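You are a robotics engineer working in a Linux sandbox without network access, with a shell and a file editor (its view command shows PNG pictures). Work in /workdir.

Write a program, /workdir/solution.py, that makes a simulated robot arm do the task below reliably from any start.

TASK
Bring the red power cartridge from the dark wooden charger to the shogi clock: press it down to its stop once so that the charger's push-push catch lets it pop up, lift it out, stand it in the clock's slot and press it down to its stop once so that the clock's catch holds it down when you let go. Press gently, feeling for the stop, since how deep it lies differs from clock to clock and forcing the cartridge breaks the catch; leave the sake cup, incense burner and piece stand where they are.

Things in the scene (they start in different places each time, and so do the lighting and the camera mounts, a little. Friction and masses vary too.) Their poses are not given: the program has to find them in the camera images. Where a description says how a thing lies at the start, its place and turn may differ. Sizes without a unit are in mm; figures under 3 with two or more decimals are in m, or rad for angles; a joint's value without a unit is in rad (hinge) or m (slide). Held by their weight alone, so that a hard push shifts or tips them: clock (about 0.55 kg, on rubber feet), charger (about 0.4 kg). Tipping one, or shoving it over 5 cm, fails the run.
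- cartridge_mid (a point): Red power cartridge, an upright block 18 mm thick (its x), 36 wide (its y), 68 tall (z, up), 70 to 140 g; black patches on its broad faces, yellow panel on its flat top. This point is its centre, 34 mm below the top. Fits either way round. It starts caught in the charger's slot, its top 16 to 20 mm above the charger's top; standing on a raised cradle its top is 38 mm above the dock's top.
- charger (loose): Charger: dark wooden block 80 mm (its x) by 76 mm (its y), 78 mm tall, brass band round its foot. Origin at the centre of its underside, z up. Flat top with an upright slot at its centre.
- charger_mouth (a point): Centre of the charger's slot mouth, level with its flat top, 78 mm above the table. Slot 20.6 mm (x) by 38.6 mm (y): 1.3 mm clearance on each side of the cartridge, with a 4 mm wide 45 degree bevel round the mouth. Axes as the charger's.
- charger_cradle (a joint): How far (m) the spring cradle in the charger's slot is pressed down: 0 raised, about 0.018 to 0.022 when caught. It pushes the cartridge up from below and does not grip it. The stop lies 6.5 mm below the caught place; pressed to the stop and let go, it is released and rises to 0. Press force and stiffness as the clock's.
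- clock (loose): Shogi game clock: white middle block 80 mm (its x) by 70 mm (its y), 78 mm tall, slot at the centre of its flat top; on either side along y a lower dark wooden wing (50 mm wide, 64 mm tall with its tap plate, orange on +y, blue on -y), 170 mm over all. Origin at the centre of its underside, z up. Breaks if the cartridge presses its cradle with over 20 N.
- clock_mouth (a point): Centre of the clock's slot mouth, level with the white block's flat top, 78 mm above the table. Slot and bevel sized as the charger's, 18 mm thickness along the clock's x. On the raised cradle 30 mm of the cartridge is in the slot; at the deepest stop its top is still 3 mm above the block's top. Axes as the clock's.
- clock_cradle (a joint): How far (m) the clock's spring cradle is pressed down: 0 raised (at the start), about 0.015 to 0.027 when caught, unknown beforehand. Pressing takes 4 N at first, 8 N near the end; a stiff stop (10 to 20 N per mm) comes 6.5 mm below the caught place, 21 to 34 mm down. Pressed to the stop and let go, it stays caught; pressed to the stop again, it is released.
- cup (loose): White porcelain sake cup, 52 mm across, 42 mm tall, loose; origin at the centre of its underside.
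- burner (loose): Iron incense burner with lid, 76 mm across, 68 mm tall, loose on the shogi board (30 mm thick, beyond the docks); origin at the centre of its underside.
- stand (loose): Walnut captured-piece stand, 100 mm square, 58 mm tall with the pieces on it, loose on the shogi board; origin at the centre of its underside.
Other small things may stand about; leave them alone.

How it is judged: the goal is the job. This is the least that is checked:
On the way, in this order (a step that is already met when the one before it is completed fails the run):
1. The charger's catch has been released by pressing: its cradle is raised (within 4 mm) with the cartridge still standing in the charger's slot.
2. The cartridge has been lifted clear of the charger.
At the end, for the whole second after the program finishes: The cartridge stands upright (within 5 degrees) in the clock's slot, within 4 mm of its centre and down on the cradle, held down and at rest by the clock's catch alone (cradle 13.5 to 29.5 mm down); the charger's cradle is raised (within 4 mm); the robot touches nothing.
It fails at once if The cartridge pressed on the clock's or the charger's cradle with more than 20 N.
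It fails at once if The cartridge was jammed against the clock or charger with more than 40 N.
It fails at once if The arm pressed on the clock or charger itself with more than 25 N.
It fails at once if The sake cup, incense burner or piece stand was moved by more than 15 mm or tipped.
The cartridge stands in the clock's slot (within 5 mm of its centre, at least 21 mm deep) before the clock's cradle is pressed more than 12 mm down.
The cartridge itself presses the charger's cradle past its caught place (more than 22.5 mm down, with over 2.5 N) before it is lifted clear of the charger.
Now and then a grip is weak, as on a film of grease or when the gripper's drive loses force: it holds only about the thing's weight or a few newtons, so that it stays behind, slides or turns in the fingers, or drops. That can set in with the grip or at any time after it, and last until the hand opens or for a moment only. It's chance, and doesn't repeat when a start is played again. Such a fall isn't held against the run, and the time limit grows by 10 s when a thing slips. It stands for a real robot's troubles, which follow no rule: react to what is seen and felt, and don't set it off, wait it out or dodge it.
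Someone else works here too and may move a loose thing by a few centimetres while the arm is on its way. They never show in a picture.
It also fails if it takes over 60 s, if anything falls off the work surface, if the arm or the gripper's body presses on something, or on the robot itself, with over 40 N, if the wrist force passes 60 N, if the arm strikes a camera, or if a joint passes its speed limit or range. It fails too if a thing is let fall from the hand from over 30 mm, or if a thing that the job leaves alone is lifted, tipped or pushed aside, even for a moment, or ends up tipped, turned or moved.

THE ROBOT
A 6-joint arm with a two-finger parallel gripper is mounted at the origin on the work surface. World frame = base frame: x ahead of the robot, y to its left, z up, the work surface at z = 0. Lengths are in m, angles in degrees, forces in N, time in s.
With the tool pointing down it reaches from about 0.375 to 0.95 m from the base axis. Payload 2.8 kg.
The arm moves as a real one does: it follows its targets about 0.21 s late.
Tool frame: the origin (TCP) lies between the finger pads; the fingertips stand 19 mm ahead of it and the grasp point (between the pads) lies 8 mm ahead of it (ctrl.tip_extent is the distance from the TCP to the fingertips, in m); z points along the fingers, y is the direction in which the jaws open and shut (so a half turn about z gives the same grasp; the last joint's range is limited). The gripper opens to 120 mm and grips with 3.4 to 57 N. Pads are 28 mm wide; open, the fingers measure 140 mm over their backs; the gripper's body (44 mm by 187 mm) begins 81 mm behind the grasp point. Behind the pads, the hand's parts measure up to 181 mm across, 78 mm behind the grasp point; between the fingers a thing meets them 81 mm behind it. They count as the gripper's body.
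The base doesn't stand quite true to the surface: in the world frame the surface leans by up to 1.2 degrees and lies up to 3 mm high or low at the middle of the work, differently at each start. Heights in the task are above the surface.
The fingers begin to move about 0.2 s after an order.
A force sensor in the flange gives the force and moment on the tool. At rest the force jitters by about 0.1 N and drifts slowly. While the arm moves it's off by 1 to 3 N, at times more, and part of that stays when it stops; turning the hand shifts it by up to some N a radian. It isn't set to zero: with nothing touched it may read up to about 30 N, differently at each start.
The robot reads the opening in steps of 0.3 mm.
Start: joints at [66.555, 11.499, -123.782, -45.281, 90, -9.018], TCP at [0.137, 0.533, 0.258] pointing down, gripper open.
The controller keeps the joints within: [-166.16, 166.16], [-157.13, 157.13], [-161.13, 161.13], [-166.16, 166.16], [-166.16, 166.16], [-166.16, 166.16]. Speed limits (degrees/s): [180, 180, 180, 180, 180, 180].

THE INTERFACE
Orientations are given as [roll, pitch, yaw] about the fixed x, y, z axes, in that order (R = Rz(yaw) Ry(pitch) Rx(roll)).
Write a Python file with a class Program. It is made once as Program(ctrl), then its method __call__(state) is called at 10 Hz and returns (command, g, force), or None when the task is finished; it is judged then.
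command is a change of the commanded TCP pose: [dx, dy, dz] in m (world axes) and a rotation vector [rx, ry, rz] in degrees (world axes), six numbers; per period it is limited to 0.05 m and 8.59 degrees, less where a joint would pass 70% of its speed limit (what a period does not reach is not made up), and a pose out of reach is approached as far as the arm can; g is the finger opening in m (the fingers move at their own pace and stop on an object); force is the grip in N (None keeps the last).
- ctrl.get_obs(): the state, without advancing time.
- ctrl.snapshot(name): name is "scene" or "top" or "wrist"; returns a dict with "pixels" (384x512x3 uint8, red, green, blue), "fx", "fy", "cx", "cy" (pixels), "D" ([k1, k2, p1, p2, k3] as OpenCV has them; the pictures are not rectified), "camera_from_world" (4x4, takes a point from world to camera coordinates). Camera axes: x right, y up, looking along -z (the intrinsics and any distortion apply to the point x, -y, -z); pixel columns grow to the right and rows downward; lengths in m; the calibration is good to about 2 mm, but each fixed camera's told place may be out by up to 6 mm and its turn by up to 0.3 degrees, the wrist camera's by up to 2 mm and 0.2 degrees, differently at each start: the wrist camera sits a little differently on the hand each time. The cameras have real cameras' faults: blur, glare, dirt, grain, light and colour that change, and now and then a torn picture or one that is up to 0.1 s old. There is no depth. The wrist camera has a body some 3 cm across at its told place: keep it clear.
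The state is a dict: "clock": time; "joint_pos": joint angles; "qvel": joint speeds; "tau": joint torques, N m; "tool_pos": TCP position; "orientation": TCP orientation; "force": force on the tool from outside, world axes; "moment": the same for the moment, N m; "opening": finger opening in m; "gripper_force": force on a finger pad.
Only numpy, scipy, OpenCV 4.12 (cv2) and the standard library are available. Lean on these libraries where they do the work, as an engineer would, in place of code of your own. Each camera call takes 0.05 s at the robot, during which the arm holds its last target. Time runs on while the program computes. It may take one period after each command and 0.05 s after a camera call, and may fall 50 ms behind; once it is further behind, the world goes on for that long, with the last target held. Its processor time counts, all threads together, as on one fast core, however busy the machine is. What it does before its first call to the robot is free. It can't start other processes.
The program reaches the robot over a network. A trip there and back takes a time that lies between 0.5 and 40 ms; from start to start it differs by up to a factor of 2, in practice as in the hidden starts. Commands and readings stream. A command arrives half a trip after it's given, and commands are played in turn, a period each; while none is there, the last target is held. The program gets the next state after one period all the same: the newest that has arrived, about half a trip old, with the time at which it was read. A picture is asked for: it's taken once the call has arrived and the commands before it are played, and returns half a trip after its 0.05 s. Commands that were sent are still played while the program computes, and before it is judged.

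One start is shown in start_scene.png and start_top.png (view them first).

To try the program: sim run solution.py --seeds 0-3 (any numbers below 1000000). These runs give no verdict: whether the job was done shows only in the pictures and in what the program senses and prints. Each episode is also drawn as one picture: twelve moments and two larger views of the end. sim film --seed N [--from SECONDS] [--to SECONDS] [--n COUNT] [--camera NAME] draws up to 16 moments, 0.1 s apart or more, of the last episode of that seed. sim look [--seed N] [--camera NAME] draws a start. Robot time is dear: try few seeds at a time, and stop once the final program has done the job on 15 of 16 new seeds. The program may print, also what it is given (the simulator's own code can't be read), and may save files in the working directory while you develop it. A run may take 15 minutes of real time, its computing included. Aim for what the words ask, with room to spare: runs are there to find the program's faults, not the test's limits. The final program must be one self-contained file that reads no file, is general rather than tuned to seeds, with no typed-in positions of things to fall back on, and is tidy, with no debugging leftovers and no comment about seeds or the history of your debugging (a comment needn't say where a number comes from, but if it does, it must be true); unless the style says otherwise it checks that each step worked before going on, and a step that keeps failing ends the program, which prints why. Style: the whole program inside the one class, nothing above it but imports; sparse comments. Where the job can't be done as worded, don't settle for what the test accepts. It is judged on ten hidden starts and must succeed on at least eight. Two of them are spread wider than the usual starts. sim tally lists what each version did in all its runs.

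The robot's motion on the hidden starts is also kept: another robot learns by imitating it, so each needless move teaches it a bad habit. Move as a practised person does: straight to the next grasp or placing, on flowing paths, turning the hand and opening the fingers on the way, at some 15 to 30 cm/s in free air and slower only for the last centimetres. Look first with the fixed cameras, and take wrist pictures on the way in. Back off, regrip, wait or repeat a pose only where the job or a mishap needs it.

View /workdir/start_scene.png

View /workdir/start_top.png

```bash
cd /workdir; ls -la; sim --help; sim run --help; sim look --help; sim film --help; nproc; python3 -V
```

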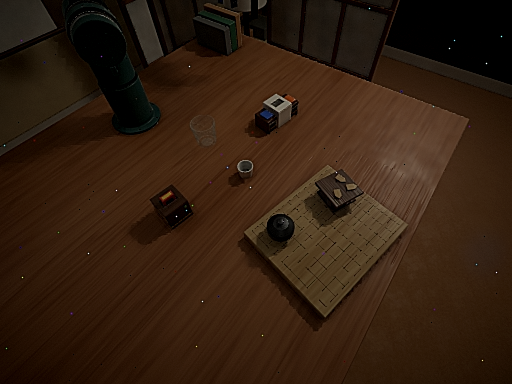

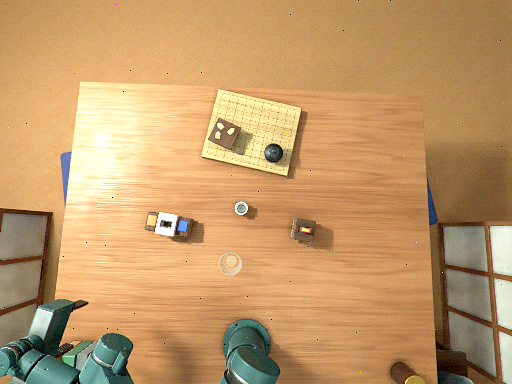

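```text
total 628
drwxr-xr-x  3 agent agent   4096 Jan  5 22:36 .
drwxr-xr-x 23 root  root    4096 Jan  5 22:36 ..
drwxr-xr-x  2 agent agent   4096 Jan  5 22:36 pics
-rw-r--r--  1 agent agent 258260 Jan  1  1970 start_scene.png
-rw-r--r--  1 agent agent 368222 Jan  1  1970 start_top.png
usage: sim [-h] {run,look,film,tally} ...

positional arguments:
  {run,look,film,tally}

options:
  -h, --help            show this help message and exit
usage: sim run [-h] [--seeds SEEDS] [--film] program

positional arguments:
  program

options:
  -h, --help     show this help message and exit
  --seeds SEEDS
  --film
usage: sim look [-h] [--seed SEED] [--camera CAMERA]

options:
  -h, --help       show this help message and exit
  --seed SEED
  --camera CAMERA
usage: sim film [-h] [--seed SEED] [--from START] [--to STOP] [--n N]
                [--camera CAMERA]

options:
  -h, --help       show this help message and exit
  --seed SEED
  --from START
  --to STOP
  --n N
  --camera CAMERA
4
Python 3.13.15
```

```bash
cd /workdir; for s in 1 2 3; do sim look --seed $s; done; sim look --seed 1 --camera wrist; ls -R . ; sim tally
```

```text
picture: /workdir/pics/look_1.png
picture: /workdir/pics/look_2.png
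picture: /workdir/pics/look_3.png
picture: /workdir/pics/look_4.png
.:
pics
start_scene.png
start_top.png

./pics:
look_1.png
look_2.png
look_3.png
look_4.png
no runs yet
```

View /workdir/pics/look_1.png

View /workdir/pics/look_2.png

View /workdir/pics/look_4.png

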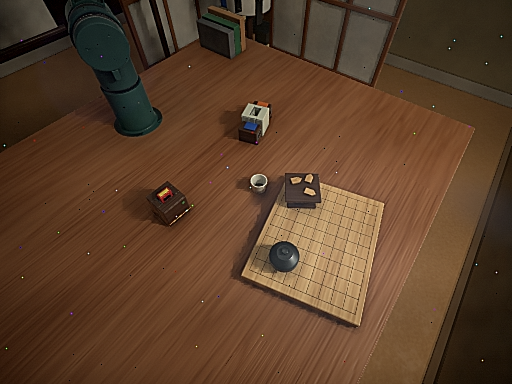

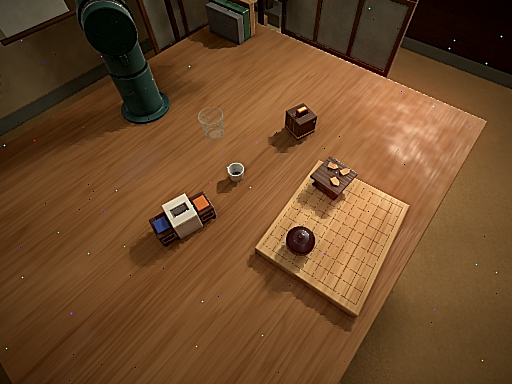

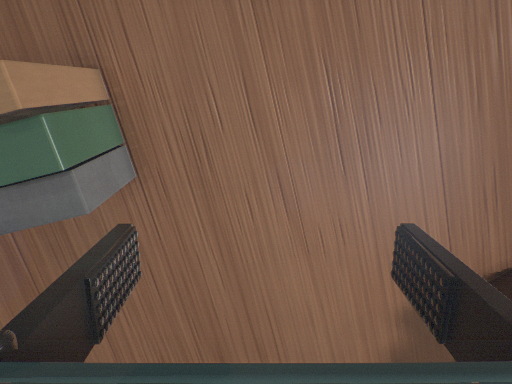

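```bash
cd /workdir; mkdir -p data; cat > grab.py <<'E'
import numpy as np, pickle, time, os
class Program:
    def __init__(s, ctrl):
        s.c=ctrl
    def __call__(s, st):
        d={'state':st}
        for n in ['top','scene','wrist']:
            d[n]=[s.c.snapshot(n) for _ in range(2)]
        k=len(os.listdir('/workdir/data'))
        pickle.dump(d,open('/workdir/data/start_%d.pkl'%time.time_ns(),'wb'))
        np.set_printoptions(precision=4,suppress=True)
        print(st, s.c.get_obs()['clock'], s.c.tip_extent, [a for a in dir(s.c) if a[0]!='_'])
        for n in ['top','scene','wrist']:
            print(n,{k:v for k,v in d[n][0].items() if k!='pixels'})
        return None
E
sim run grab.py --seeds 0-1; ls data
```

```text
seed 0: ran (1.63 s)
  peaks (forces smoothed over 0.04 s; joint_speed as a share of its limit): {'wrist_N': 0.24, 'joint_speed': 0.0}
  printed:
    {'clock': 0.0, 'joint_pos': array([  66.5532,   11.5131, -124.1534,  -45.016 ,   90.0012,   -9.0205]), 'qvel': array([ 0.0177,  0.0003, -0.1281, -0.0136, -0.1184,  0.0028]), 'tau': array([ -0.0932, -41.6731,  15.1111,  -3.8139,  -0.0105,   0.0073]), 'tool_pos': array([0.1354, 0.5288, 0.2535]), 'orientation': array([-179.8968,    0.6423,   75.5743]), 'force': array([ 2.632 ,  4.8031, -8.0289]), 'moment': array([ 0.1285, -0.1587, -0.0519]), 'gripper_force': 0.0, 'opening': 0.120012} 0.3333 0.019 ['PlanningError', 'get_obs', 'snapshot', 'tip_extent']
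    top {'fx': 292.944, 'fy': 292.98400000000004, 'cx': 257.092, 'cy': 187.996, 'D': array([-0.033 ,  0.0374,  0.0003, -0.0001, -0.013 ]), 'camera_from_world': array([[-0.0073, -0.9999, -0.0093, -0.0164],
           [ 0.9876, -0.0087,  0.1565, -0.6205],
           [-0.1566, -0.008 ,  0.9876, -1.1219],
           [ 0.    ,  0.    ,  0.    ,  1.    ]])}
    scene {'fx': 281.73333333333335, 'fy': 281.73333333333335, 'cx': 262.73733333333337, 'cy': 185.8093333333333, 'D': array([0., 0., 0., 0., 0.]), 'camera_from_world': array([[ 0.7789,  0.6272,  0.0072, -0.4654],
           [-0.5251,  0.6457,  0.5544,  0.2821],
           [ 0.3431, -0.4356,  0.8322, -1.1053],
           [ 0.    ,  0.    ,  0.    ,  1.    ]])}
    wrist {'fx': 368.264, 'fy': 368.184, 'cx': 257.132, 'cy': 189.212, 'D': array([ 0.007 , -0.0472, -0.0008,  0.0008,  0.0321]), 'camera_from_world': array([[ 0.9686, -0.2487, -0.0018,  0.0059],
           [ 0.2387,  0.9316, -0.274 , -0.4885],
           [ 0.0698,  0.2649,  0.9617, -0.5518],
           [ 0.    ,  0.    ,  0.    ,  1.    ]])}
seed 1: ran (1.62 s)
  peaks (forces smoothed over 0.04 s; joint_speed as a share of its limit): {'wrist_N': 1.09, 'joint_speed': 0.01}
  printed:
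    {'clock': 0.0, 'joint_pos': array([  66.5618,   11.7853, -124.1714,  -45.0057,   90.0052,   -9.0178]), 'qvel': array([-0.0968,  0.8448, -1.301 ,  0.9497,  0.048 ,  0.0854]), 'tau': array([ -0.4163, -22.9921,  15.2809,  -3.8179,  -0.0011,   0.0165]), 'tool_pos': array([0.135 , 0.5283, 0.2508]), 'orientation': array([-179.8458,    0.9384,   75.5809]), 'force': array([ 0.6447, -4.7612, -2.0753]), 'moment': array([-0.0472,  0.0194, -0.0463]), 'gripper_force': 0.0, 'opening': 0.120012} 0.325 0.019 ['PlanningError', 'get_obs', 'snapshot', 'tip_extent']
    top {'fx': 292.944, 'fy': 292.98400000000004, 'cx': 257.092, 'cy': 187.996, 'D': array([-0.033 ,  0.0374,  0.0003, -0.0001, -0.013 ]), 'camera_from_world': array([[-0.02  , -0.9998, -0.0026,  0.0066],
           [ 0.9886, -0.0201,  0.1491, -0.6174],
           [-0.1492,  0.0004,  0.9888, -1.1471],
           [ 0.    ,  0.    ,  0.    ,  1.    ]])}
    scene {'fx': 281.73333333333335, 'fy': 281.73333333333335, 'cx': 262.73733333333337, 'cy': 185.8093333333333, 'D': array([0., 0., 0., 0., 0.]), 'camera_from_world': array([[ 0.7969,  0.6041, -0.0078, -0.4831],
           [-0.4818,  0.6432,  0.5952,  0.2508],
           [ 0.3645, -0.4705,  0.8036, -1.0931],
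           [ 0.    ,  0.    ,  0.    ,  1.    ]])}
    wrist {'fx': 368.264, 'fy': 368.184, 'cx': 257.132, 'cy': 189.212, 'D': array([ 0.007 , -0.0472, -0.0008,  0.0008,  0.0321]), 'camera_from_world': array([[ 0.9686, -0.2486, -0.0027,  0.0062],
           [ 0.2381,  0.9304, -0.2788, -0.4868],
           [ 0.0718,  0.2694,  0.9603, -0.5514],
           [ 0.    ,  0.    ,  0.    ,  1.    ]])}
2 run
start_1799188599100676492.pkl
start_1799188599745545903.pkl
```

```bash
cd /workdir; sed -i '/print(/d;/^        for n in \[.top.,.scene.,.wrist.\]:$/{x;s/^/x/;/xx/{x;d};x}' grab.py; cat grab.py; sim run grab.py --seeds 2-15 | grep -c ran; cat > mont.py <<'E'
import pickle,glob,cv2,numpy as np
fs=sorted(glob.glob('data/start_*'))
for n,sl in [('top',np.s_[110:310,100:410]),('scene',np.s_[70:270,80:390])]:
    ims=[cv2.resize(pickle.load(open(f,'rb'))[n][0]['pixels'][sl][...,::-1],None,fx=1.6,fy=1.6,interpolation=cv2.INTER_CUBIC) for f in fs]
    cv2.imwrite(f'm_{n}.png',np.vstack([np.hstack(ims[i:i+4]) for i in range(0,16,4)]))
E
python3 mont.py
```

View /workdir/m_top.png

View /workdir/m_scene.png

```text
import numpy as np, pickle, time, os
class Program:
    def __init__(s, ctrl):
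        s.c=ctrl
    def __call__(s, st):
        d={'state':st}
        for n in ['top','scene','wrist']:
            d[n]=[s.c.snapshot(n) for _ in range(2)]
        k=len(os.listdir('/workdir/data'))
        pickle.dump(d,open('/workdir/data/start_%d.pkl'%time.time_ns(),'wb'))
        np.set_printoptions(precision=4,suppress=True)
        return None
14
```

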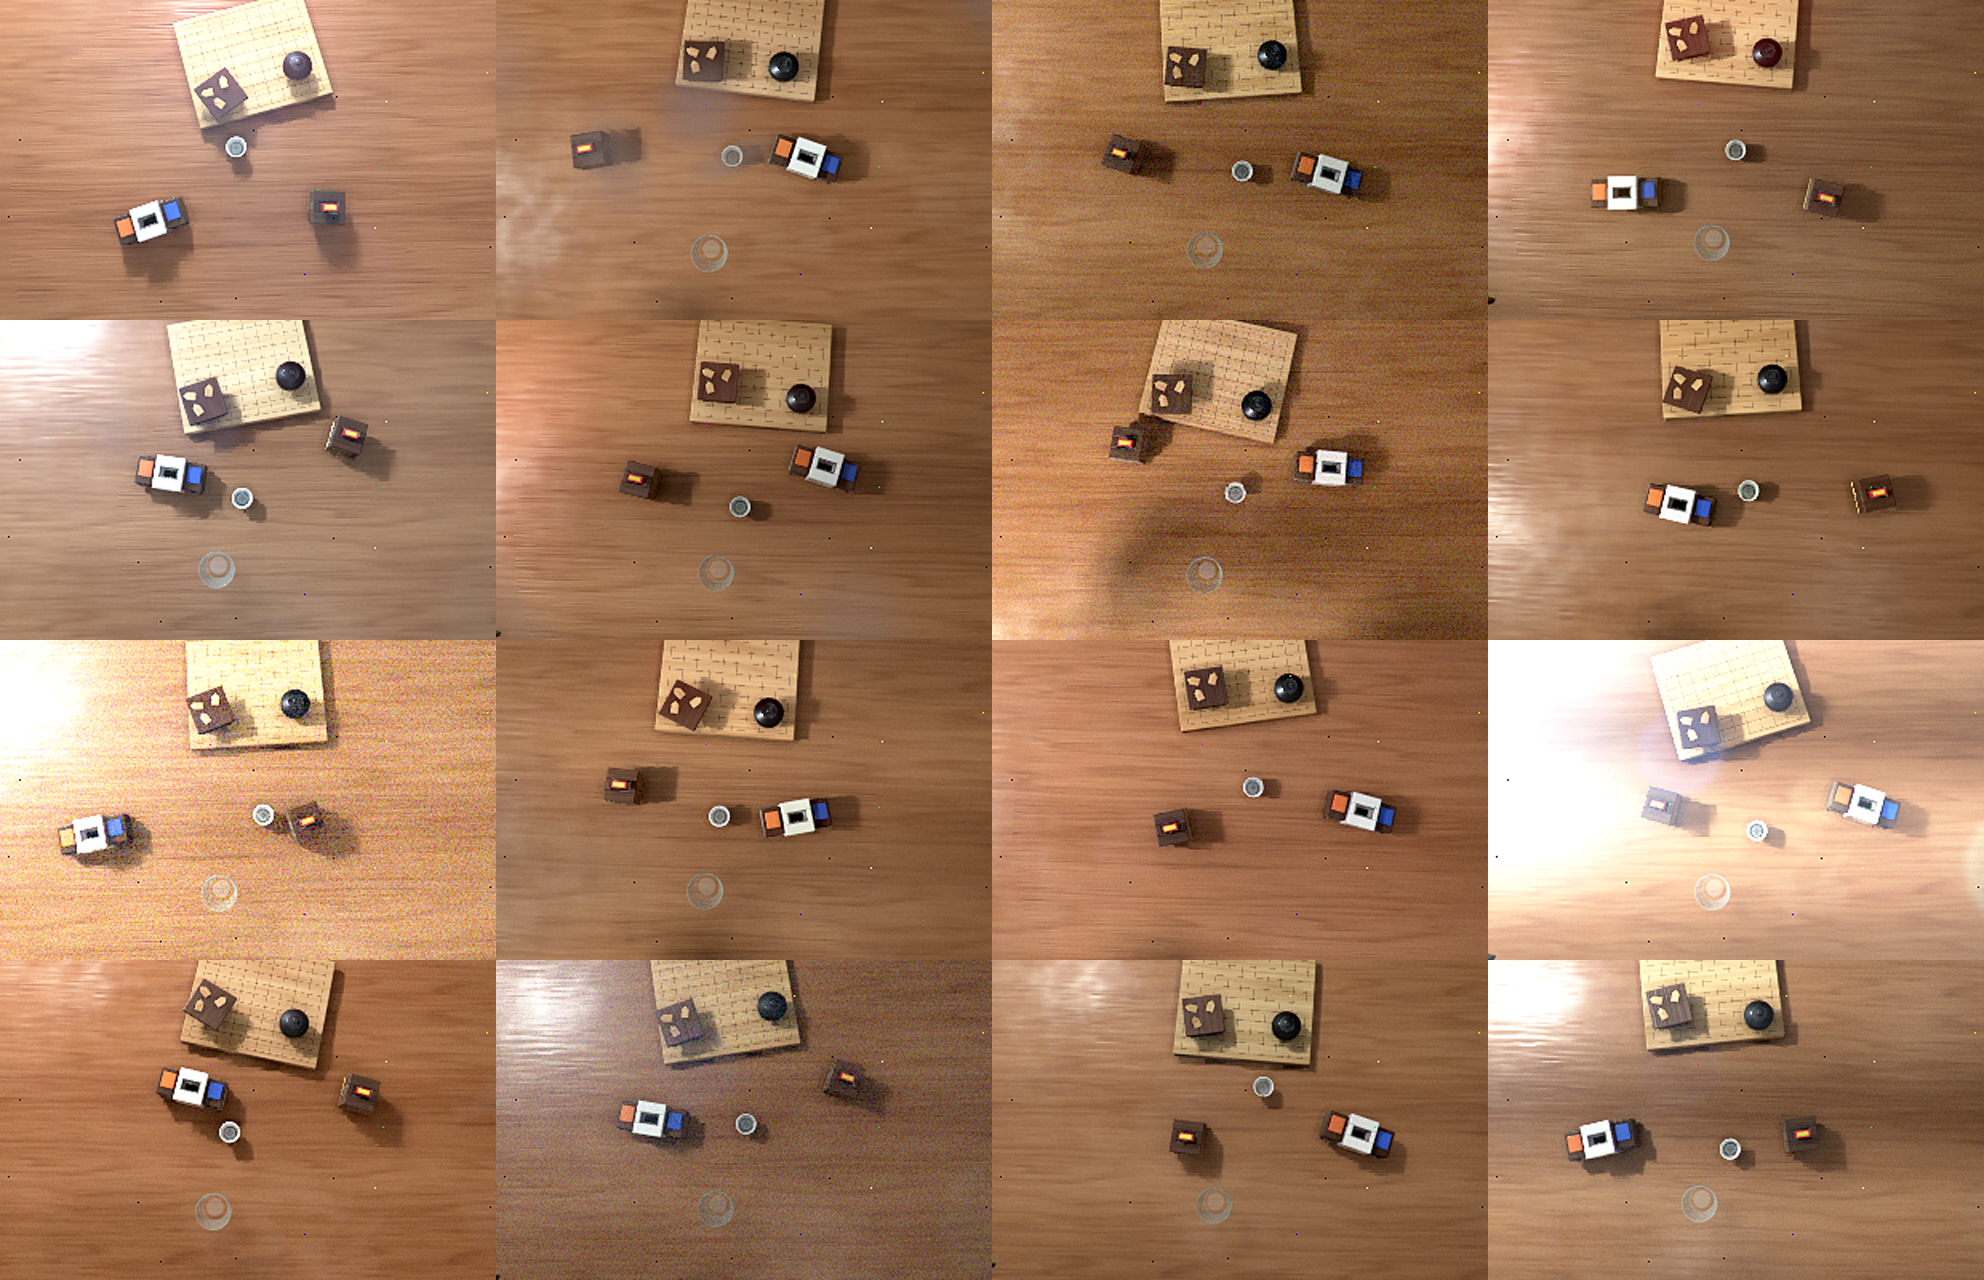

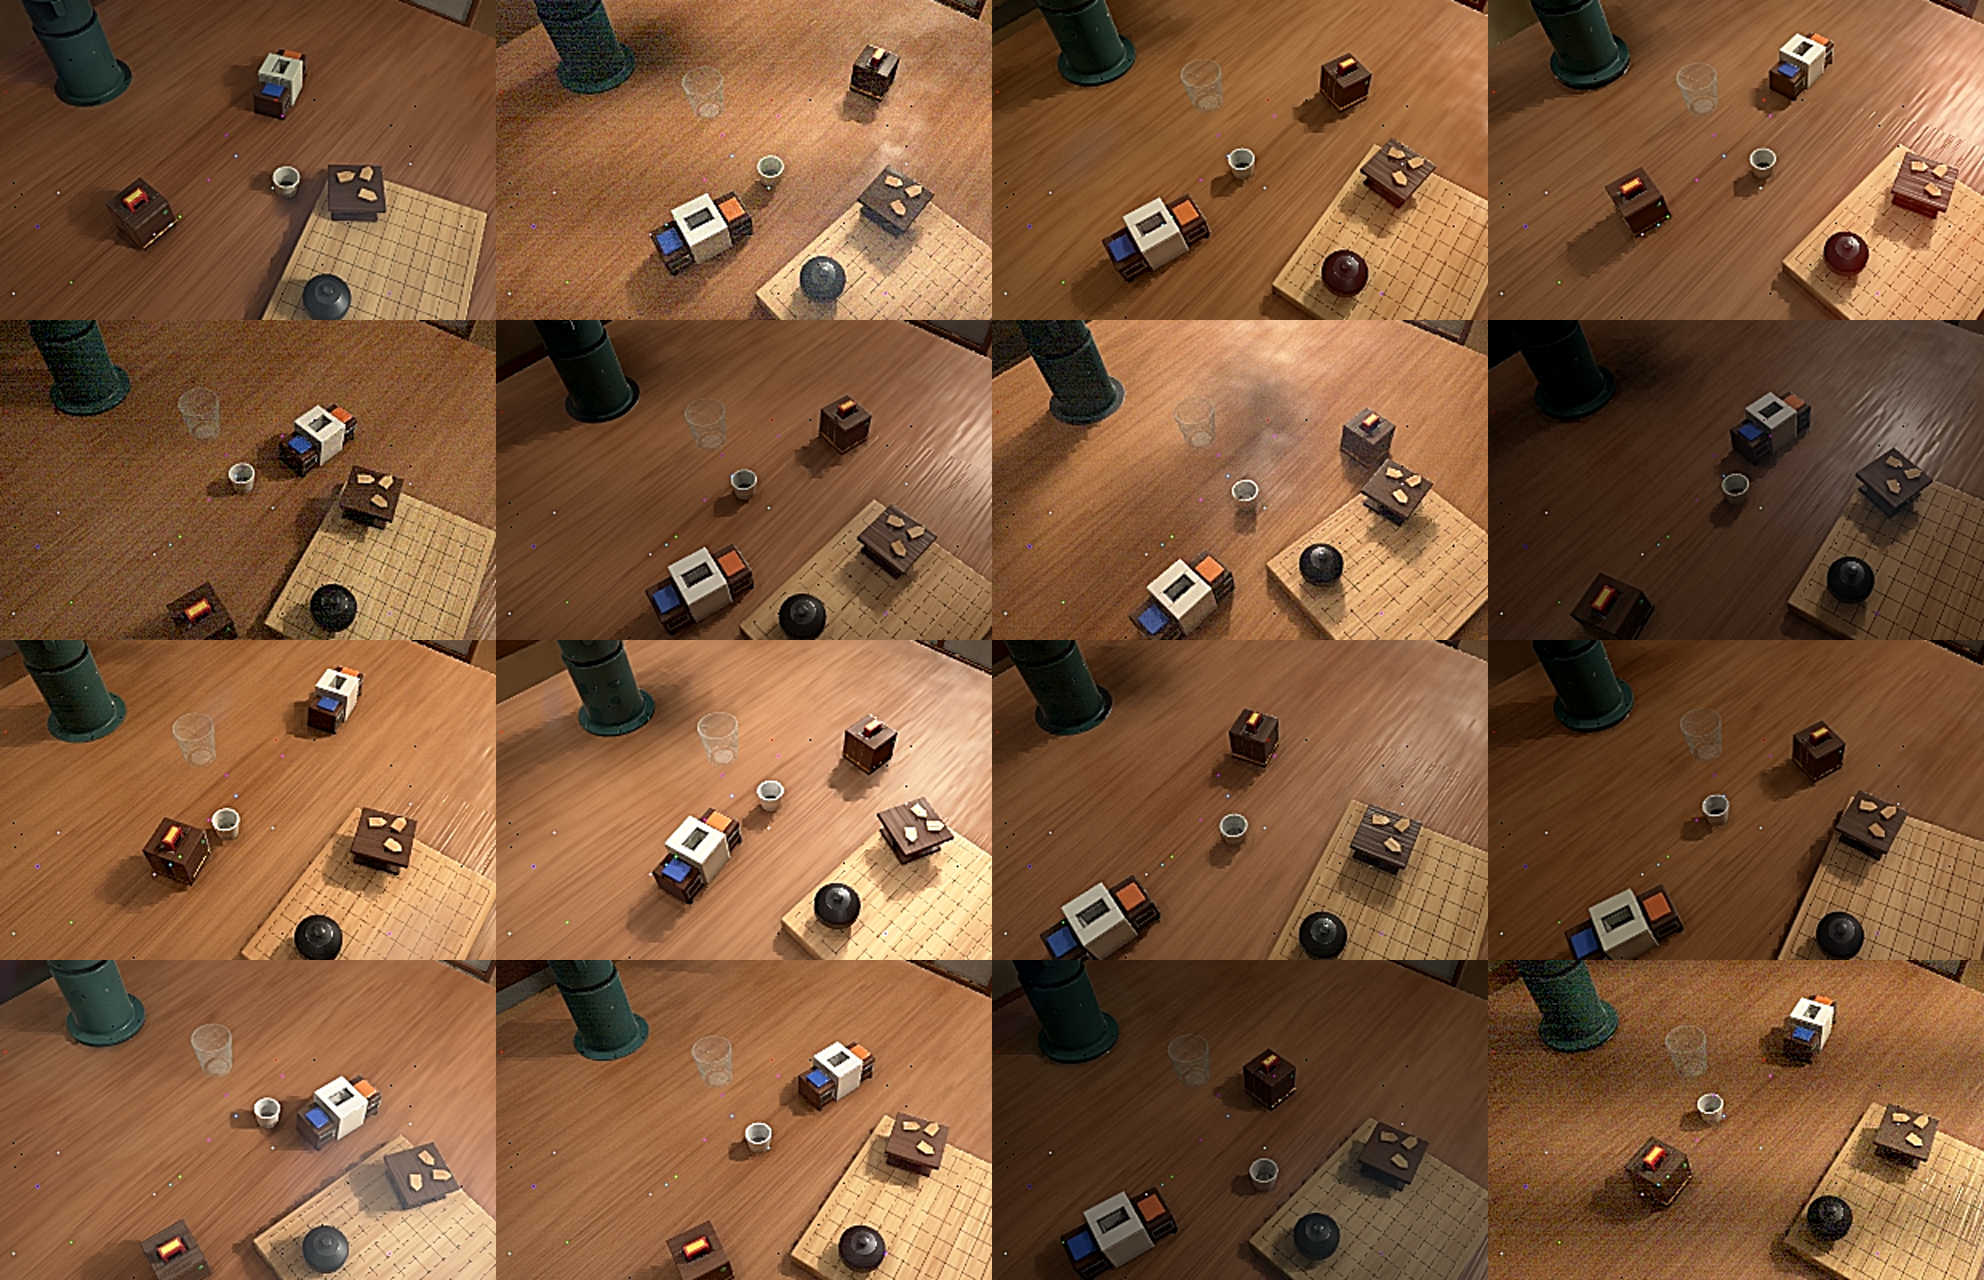

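```bash
cd /workdir; cat > coarse.py <<'E'
import pickle,glob,cv2,numpy as np,time
def project(s,P):
    T=s['camera_from_world']; q=P@T[:3,:3].T+T[:3,3]
    d=np.maximum(-q[...,2],1e-3); x=q[...,0]/d; y=-q[...,1]/d
    k1,k2,p1,p2,k3=s['D']; r=np.minimum(x*x+y*y,1.5); f=1+r*(k1+r*(k2+r*k3))
    return np.stack([s['fx']*(x*f+2*p1*x*y+p2*(r+2*x*x))+s['cx'],s['fy']*(y*f+p1*(r+2*y*y)+2*p2*x*y)+s['cy']],-1)
OPP=np.array([[.33,.33,.33],[1,-1,0],[.5,.5,-1]],np.float32)
def plan(s,c,half,z,res):
    xs=c[0]+np.arange(-half[0],half[0]+1e-9,res); ys=c[1]+np.arange(-half[1],half[1]+1e-9,res)
    P=np.stack(np.broadcast_arrays(xs[:,None],ys[None],z),-1)
    uv=project(s,P).astype(np.float32)
    return cv2.remap(s['pixels'],uv,None,cv2.INTER_LINEAR,borderMode=cv2.BORDER_REPLICATE),xs,ys
if __name__=='__main__':
    fs=sorted(glob.glob('data/start_*'))
    d=pickle.load(open(fs[0],'rb'))
    a=[plan(d[n][0],(.6,0),(.3,.5),.078,.001)[0] for n in ['top','scene']]
    cv2.imwrite('t.png',np.vstack(a)[...,::-1])
    for f in fs:
        d=pickle.load(open(f,'rb')); print(d['state']['tool_pos'],d['state']['orientation'],d['state']['force'])
E
python3 coarse.py
```

View /workdir/t.png

```text
[0.13503778 0.52832443 0.25075496] [-179.84576154    0.93842646   75.58088319] [ 0.64465955 -4.76115162 -2.07527852]
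[0.13535522 0.52881452 0.25349263] [-179.89684283    0.64226439   75.57434927] [ 2.63197926  4.80311037 -8.02890763]
[0.13641503 0.53123318 0.25374814] [-179.91216017    0.5622825    75.57065595] [-0.19907103 -1.66448909 -6.93868151]
[0.13522622 0.52832648 0.25075688] [-179.85344491    0.9381707    75.56621861] [2.32249082 0.11570103 0.46112123]
[0.13639908 0.53124181 0.25375562] [-179.90957192    0.56013039   75.57409675] [ 0.99280047 -5.61073796 -1.13550999]
[0.13526643 0.52877063 0.2534203 ] [-179.89351466    0.65141994   75.57829705] [-5.9219609  -0.60904726 -1.72592203]
[0.13506773 0.52832886 0.25076445] [-179.8474934     0.93757623   75.57815919] [-2.40169756  6.47284723  0.69941761]
[0.13540311 0.52882027 0.25350231] [-179.898698      0.63998558   75.5693697 ] [ 1.37635634 -4.53077092  0.47130135]
[0.13634862 0.53126736 0.25383682] [-179.91148933    0.55457551   75.57842364] [-2.4822162  -1.64706829 -3.40771066]
[0.13649792 0.53160934 0.25642274] [-179.95111065    0.28144255   75.57575996] [-0.15998881  0.07257755  4.15932522]
[0.13505326 0.52833661 0.25073921] [-179.84475581    0.94030141   75.58100787] [1.73830017 8.43096269 4.91269169]
[0.1364411  0.53122835 0.2537938 ] [-179.91482505    0.55658226   75.56857651] [-3.80840305  2.49981517 -3.00150649]
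[0.13647087 0.5312185  0.25379151] [-179.91621737    0.55820846   75.56707688] [ 2.24662673  6.26792246 -1.61512448]
[0.13648013 0.53163532 0.25644193] [-179.9503627     0.27887185   75.5801198 ] [-1.42920017 10.96761363  3.06106786]
[0.13643041 0.53121659 0.25373614] [-179.91095857    0.56377843   75.5691173 ] [-0.96975558 -1.00949591  2.0532126 ]
[0.13516525 0.52828388 0.2507375 ] [-179.850013      0.94117666   75.56892568] [ 3.16214666  2.31312616 -1.23748505]
```

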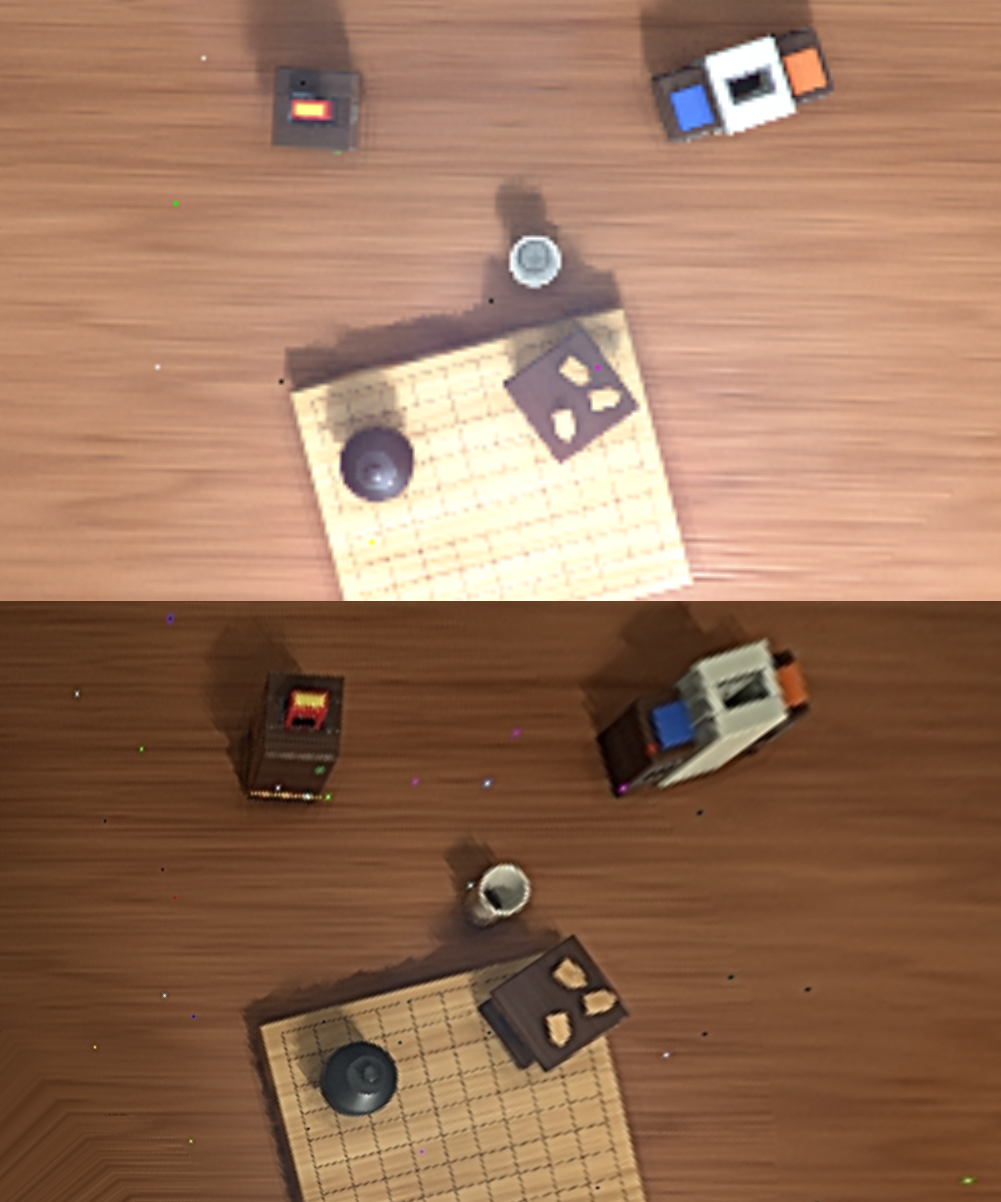

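```bash
cd /workdir; cat > vis.py <<'E'
import cv2,numpy as np
from scipy.spatial.transform import Rotation as Rot
class V:
    TOP=.078
    WOOD,WHITE,RED,YELLOW,BLACK,TABLE=(70,45,35),(235,230,220),(190,35,30),(250,200,70),(30,28,28),(160,108,72)
    CHARGER=[((0,0,-.039),(.080,.076,.078),WOOD),((0,0,.009),(.018,.036,.018),RED),((0,0,.018),(.012,.028,0),YELLOW)]
    CLOCK=[((0,0,-.048),(.07,.17,.06),WOOD),((0,.06,-.014),(.04,.036,0),(240,125,60)),((0,-.06,-.014),(.04,.036,0),(55,90,200)),
           ((0,0,-.009),(.08,.07,.018),WHITE),((0,0,0),(.024,.042,0),(60,58,55))]
    OPP=np.array([[.33,.33,.33],[1,-1,0],[.5,.5,-1]],np.float32)
    CORNERS=np.array([[x,y,z] for x in(-.5,.5) for y in(-.5,.5) for z in(-.5,.5)])
    @staticmethod
    def rz(a): return Rot.from_euler('z',a).as_matrix()
    @staticmethod
    def project(s,P):
        T=s['camera_from_world']; q=P@T[:3,:3].T+T[:3,3]
        d=np.maximum(-q[...,2],1e-3); x=q[...,0]/d; y=-q[...,1]/d
        k1,k2,p1,p2,k3=s['D']; r=np.minimum(x*x+y*y,1.5); f=1+r*(k1+r*(k2+r*k3))
        return np.stack([s['fx']*(x*f+2*p1*x*y+p2*(r+2*x*x))+s['cx'],s['fy']*(y*f+p1*(r+2*y*y)+2*p2*x*y)+s['cy']],-1)
    def plan(self,s,c,n,res):
        i,j=np.mgrid[-n[0]:n[0]+1,-n[1]:n[1]+1]*res
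        uv=self.project(s,c+np.stack([i,j,0*i],-1)).astype(np.float32)
        return cv2.remap(s['pixels'],uv,None,cv2.INTER_LINEAR,borderMode=cv2.BORDER_REPLICATE).astype(np.float32)@self.OPP.T
    def template(self,s,model,c,R,n,res):
        eye=np.linalg.inv(s['camera_from_world'])[:3,3]-c
        m=2*n+1
        im=np.full((3*m,3*m,3),self.TABLE,np.uint8)
        for mid,size,col in model:
            P=(mid+self.CORNERS*size)@R.T
            P=eye+(P-eye)*(eye[2]/(eye[2]-P[:,2:]))
            pts=(((P[:,1::-1]/res+n)*3+1)*16).astype(np.int32)
            cv2.fillConvexPoly(im,cv2.convexHull(pts),col,shift=4)
        return cv2.resize(im,(m,m),interpolation=cv2.INTER_AREA).astype(np.float32)@self.OPP.T
    def scores(self,shots,model,c,reach,Rs,res,size):
        n=int(size/res); k=(np.array(reach)/res).astype(int)
        out=0
        for s in shots:
            im=self.plan(s,c,k+n,res)
            sc=[cv2.matchTemplate(im,self.template(s,model,c,R,n,res),cv2.TM_CCOEFF_NORMED) for R in Rs]
            if len(shots)>1: sc=[cv2.dilate(a,None)*.7+a*.3 for a in sc]
            out=out+np.array(sc)/len(shots)
        return out,k
    def search(self,shots,model,c,reach,yaws,res,size,count=1):
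        sc,k=self.scores(shots,model,c,reach,[self.rz(a) for a in yaws],res,size)
        found=[]
        for _ in range(count):
            a,i,j=np.unravel_index(sc.argmax(),sc.shape)
            found.append((float(sc[a,i,j]),c+np.array([i-k[0],j-k[1],0])*res,yaws[a]))
            w=int(.05/res); sc[:,max(i-w,0):i+w,max(j-w,0):j+w]=-1
        return found
    def survey(self,shots,model,size,turn):
        cand=self.search(shots,model,np.array([.6,0,self.TOP]),(.33,.55),np.radians(np.arange(0,turn,30)),.006,size,4)
        r=[self.search(shots,model,c,(.015,.015),a+np.radians(np.arange(-24,25,6)) if turn==360 else np.radians(np.arange(-90,90,10)),.003,size)[0] for _,c,a in cand]
        return sorted(r,key=lambda x:-x[0]),cand
if __name__=='__main__':
    import glob,pickle,time
    cv2.setNumThreads(1)
    np.set_printoptions(precision=3,suppress=True)
    v=V()
    for f in sorted(glob.glob('data/start_*')):
        d=pickle.load(open(f,'rb')); sh=[d['top'][0],d['scene'][0]]
        for m,size,turn in[(v.CHARGER,.036,180),(v.CHARGER,.05,180),(v.CLOCK,.08,360)]:
            t=time.process_time(); r,c=v.survey(sh,m,size,turn)
            print(np.round([x[0] for x in c[:2]],2),np.round([x[0] for x in r[:2]],2),r[0][1][:2],round(np.degrees(r[0][2])),'%.2f'%(time.process_time()-t),end=' | ')
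        print()
E
OMP_NUM_THREADS=1 python3 vis.py
```

```text
[0.81 0.42] [0.83 0.38] [ 0.411 -0.192] 0 0.14 | [0.74 0.35] [0.75 0.33] [ 0.411 -0.192] 0 0.16 | [0.68 0.4 ] [0.79 0.38] [0.387 0.249] 18 0.20 | 
[0.59 0.47] [0.56 0.43] [0.792 0.066] 60 0.14 | [0.41 0.4 ] [0.48 0.47] [0.558 0.372] 10 0.16 | [0.72 0.44] [0.83 0.46] [ 0.534 -0.165] 342 0.19 | 
[0.54 0.52] [0.49 0.49] [0.537 0.285] -30 0.14 | [0.45 0.38] [0.54 0.42] [0.54  0.285] -20 0.16 | [0.67 0.43] [0.85 0.45] [ 0.501 -0.231] 342 0.19 | 
[0.7  0.39] [0.74 0.38] [ 0.423 -0.204] -10 0.14 | [0.6  0.33] [0.63 0.4 ] [ 0.423 -0.207] -20 0.17 | [0.8  0.41] [0.8  0.42] [0.426 0.288] 6 0.19 | 
[0.68 0.45] [0.78 0.42] [ 0.63  -0.261] -20 0.14 | [0.61 0.36] [0.7  0.43] [ 0.63  -0.261] -20 0.16 | [0.72 0.37] [0.79 0.38] [0.54  0.186] -6 0.19 | 
[0.54 0.52] [0.56 0.51] [0.528 0.279] -10 0.14 | [0.46 0.42] [0.61 0.44] [0.528 0.276] -10 0.17 | [0.69 0.41] [0.86 0.45] [ 0.567 -0.195] 342 0.19 | 
[0.55 0.53] [0.63 0.5 ] [0.621 0.27 ] -10 0.14 | [0.45 0.42] [0.6  0.45] [0.621 0.27 ] -10 0.16 | [0.77 0.45] [0.83 0.48] [ 0.57  -0.234] -6 0.19 | 
[0.7  0.62] [0.81 0.56] [ 0.501 -0.327] 10 0.14 | [0.6 0.5] [0.73 0.49] [ 0.501 -0.327] 10 0.17 | [0.71 0.39] [0.8 0.4] [0.462 0.153] -12 0.19 | 
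[0.6  0.33] [0.52 0.32] [ 0.477 -0.141] 30 0.14 | [0.55 0.27] [0.51 0.27] [ 0.477 -0.141] 20 0.17 | [0.62 0.36] [0.68 0.38] [0.462 0.39 ] 12 0.19 | 
[0.48 0.44] [0.54 0.4 ] [0.558 0.282] 0 0.14 | [0.42 0.36] [0.56 0.35] [0.558 0.282] 0 0.17 | [0.71 0.41] [0.86 0.43] [ 0.495 -0.15 ] 12 0.19 | 
[0.67 0.51] [0.72 0.49] [0.435 0.156] 20 0.14 | [0.59 0.38] [0.69 0.48] [0.435 0.156] 10 0.16 | [0.67 0.43] [0.86 0.49] [ 0.489 -0.321] -12 0.18 | 
[0.53 0.51] [0.57 0.46] [0.513 0.201] -20 0.14 | [0.44 0.36] [0.58 0.45] [0.513 0.198] -10 0.16 | [0.7  0.45] [0.85 0.48] [ 0.513 -0.312] 342 0.19 | 
[0.68 0.55] [0.81 0.53] [ 0.597 -0.288] -20 0.14 | [0.6  0.37] [0.7  0.42] [ 0.597 -0.291] -20 0.16 | [0.66 0.4 ] [0.8  0.39] [0.612 0.132] -12 0.18 | 
[0.62 0.42] [0.68 0.39] [ 0.624 -0.255] -20 0.14 | [0.56 0.31] [0.63 0.39] [ 0.624 -0.255] -20 0.17 | [0.72 0.39] [0.8  0.38] [0.531 0.237] -12 0.19 | 
[0.79 0.5 ] [0.76 0.44] [0.471 0.141] 0 0.14 | [0.69 0.34] [0.74 0.45] [0.471 0.141] -10 0.16 | [0.69 0.44] [0.86 0.47] [ 0.489 -0.285] 342 0.19 | 
[0.77 0.42] [0.85 0.4 ] [ 0.477 -0.168] 10 0.14 | [0.7  0.33] [0.74 0.42] [ 0.477 -0.168] 10 0.17 | [0.65 0.4 ] [0.79 0.4 ] [0.453 0.327] 12 0.20 |
```

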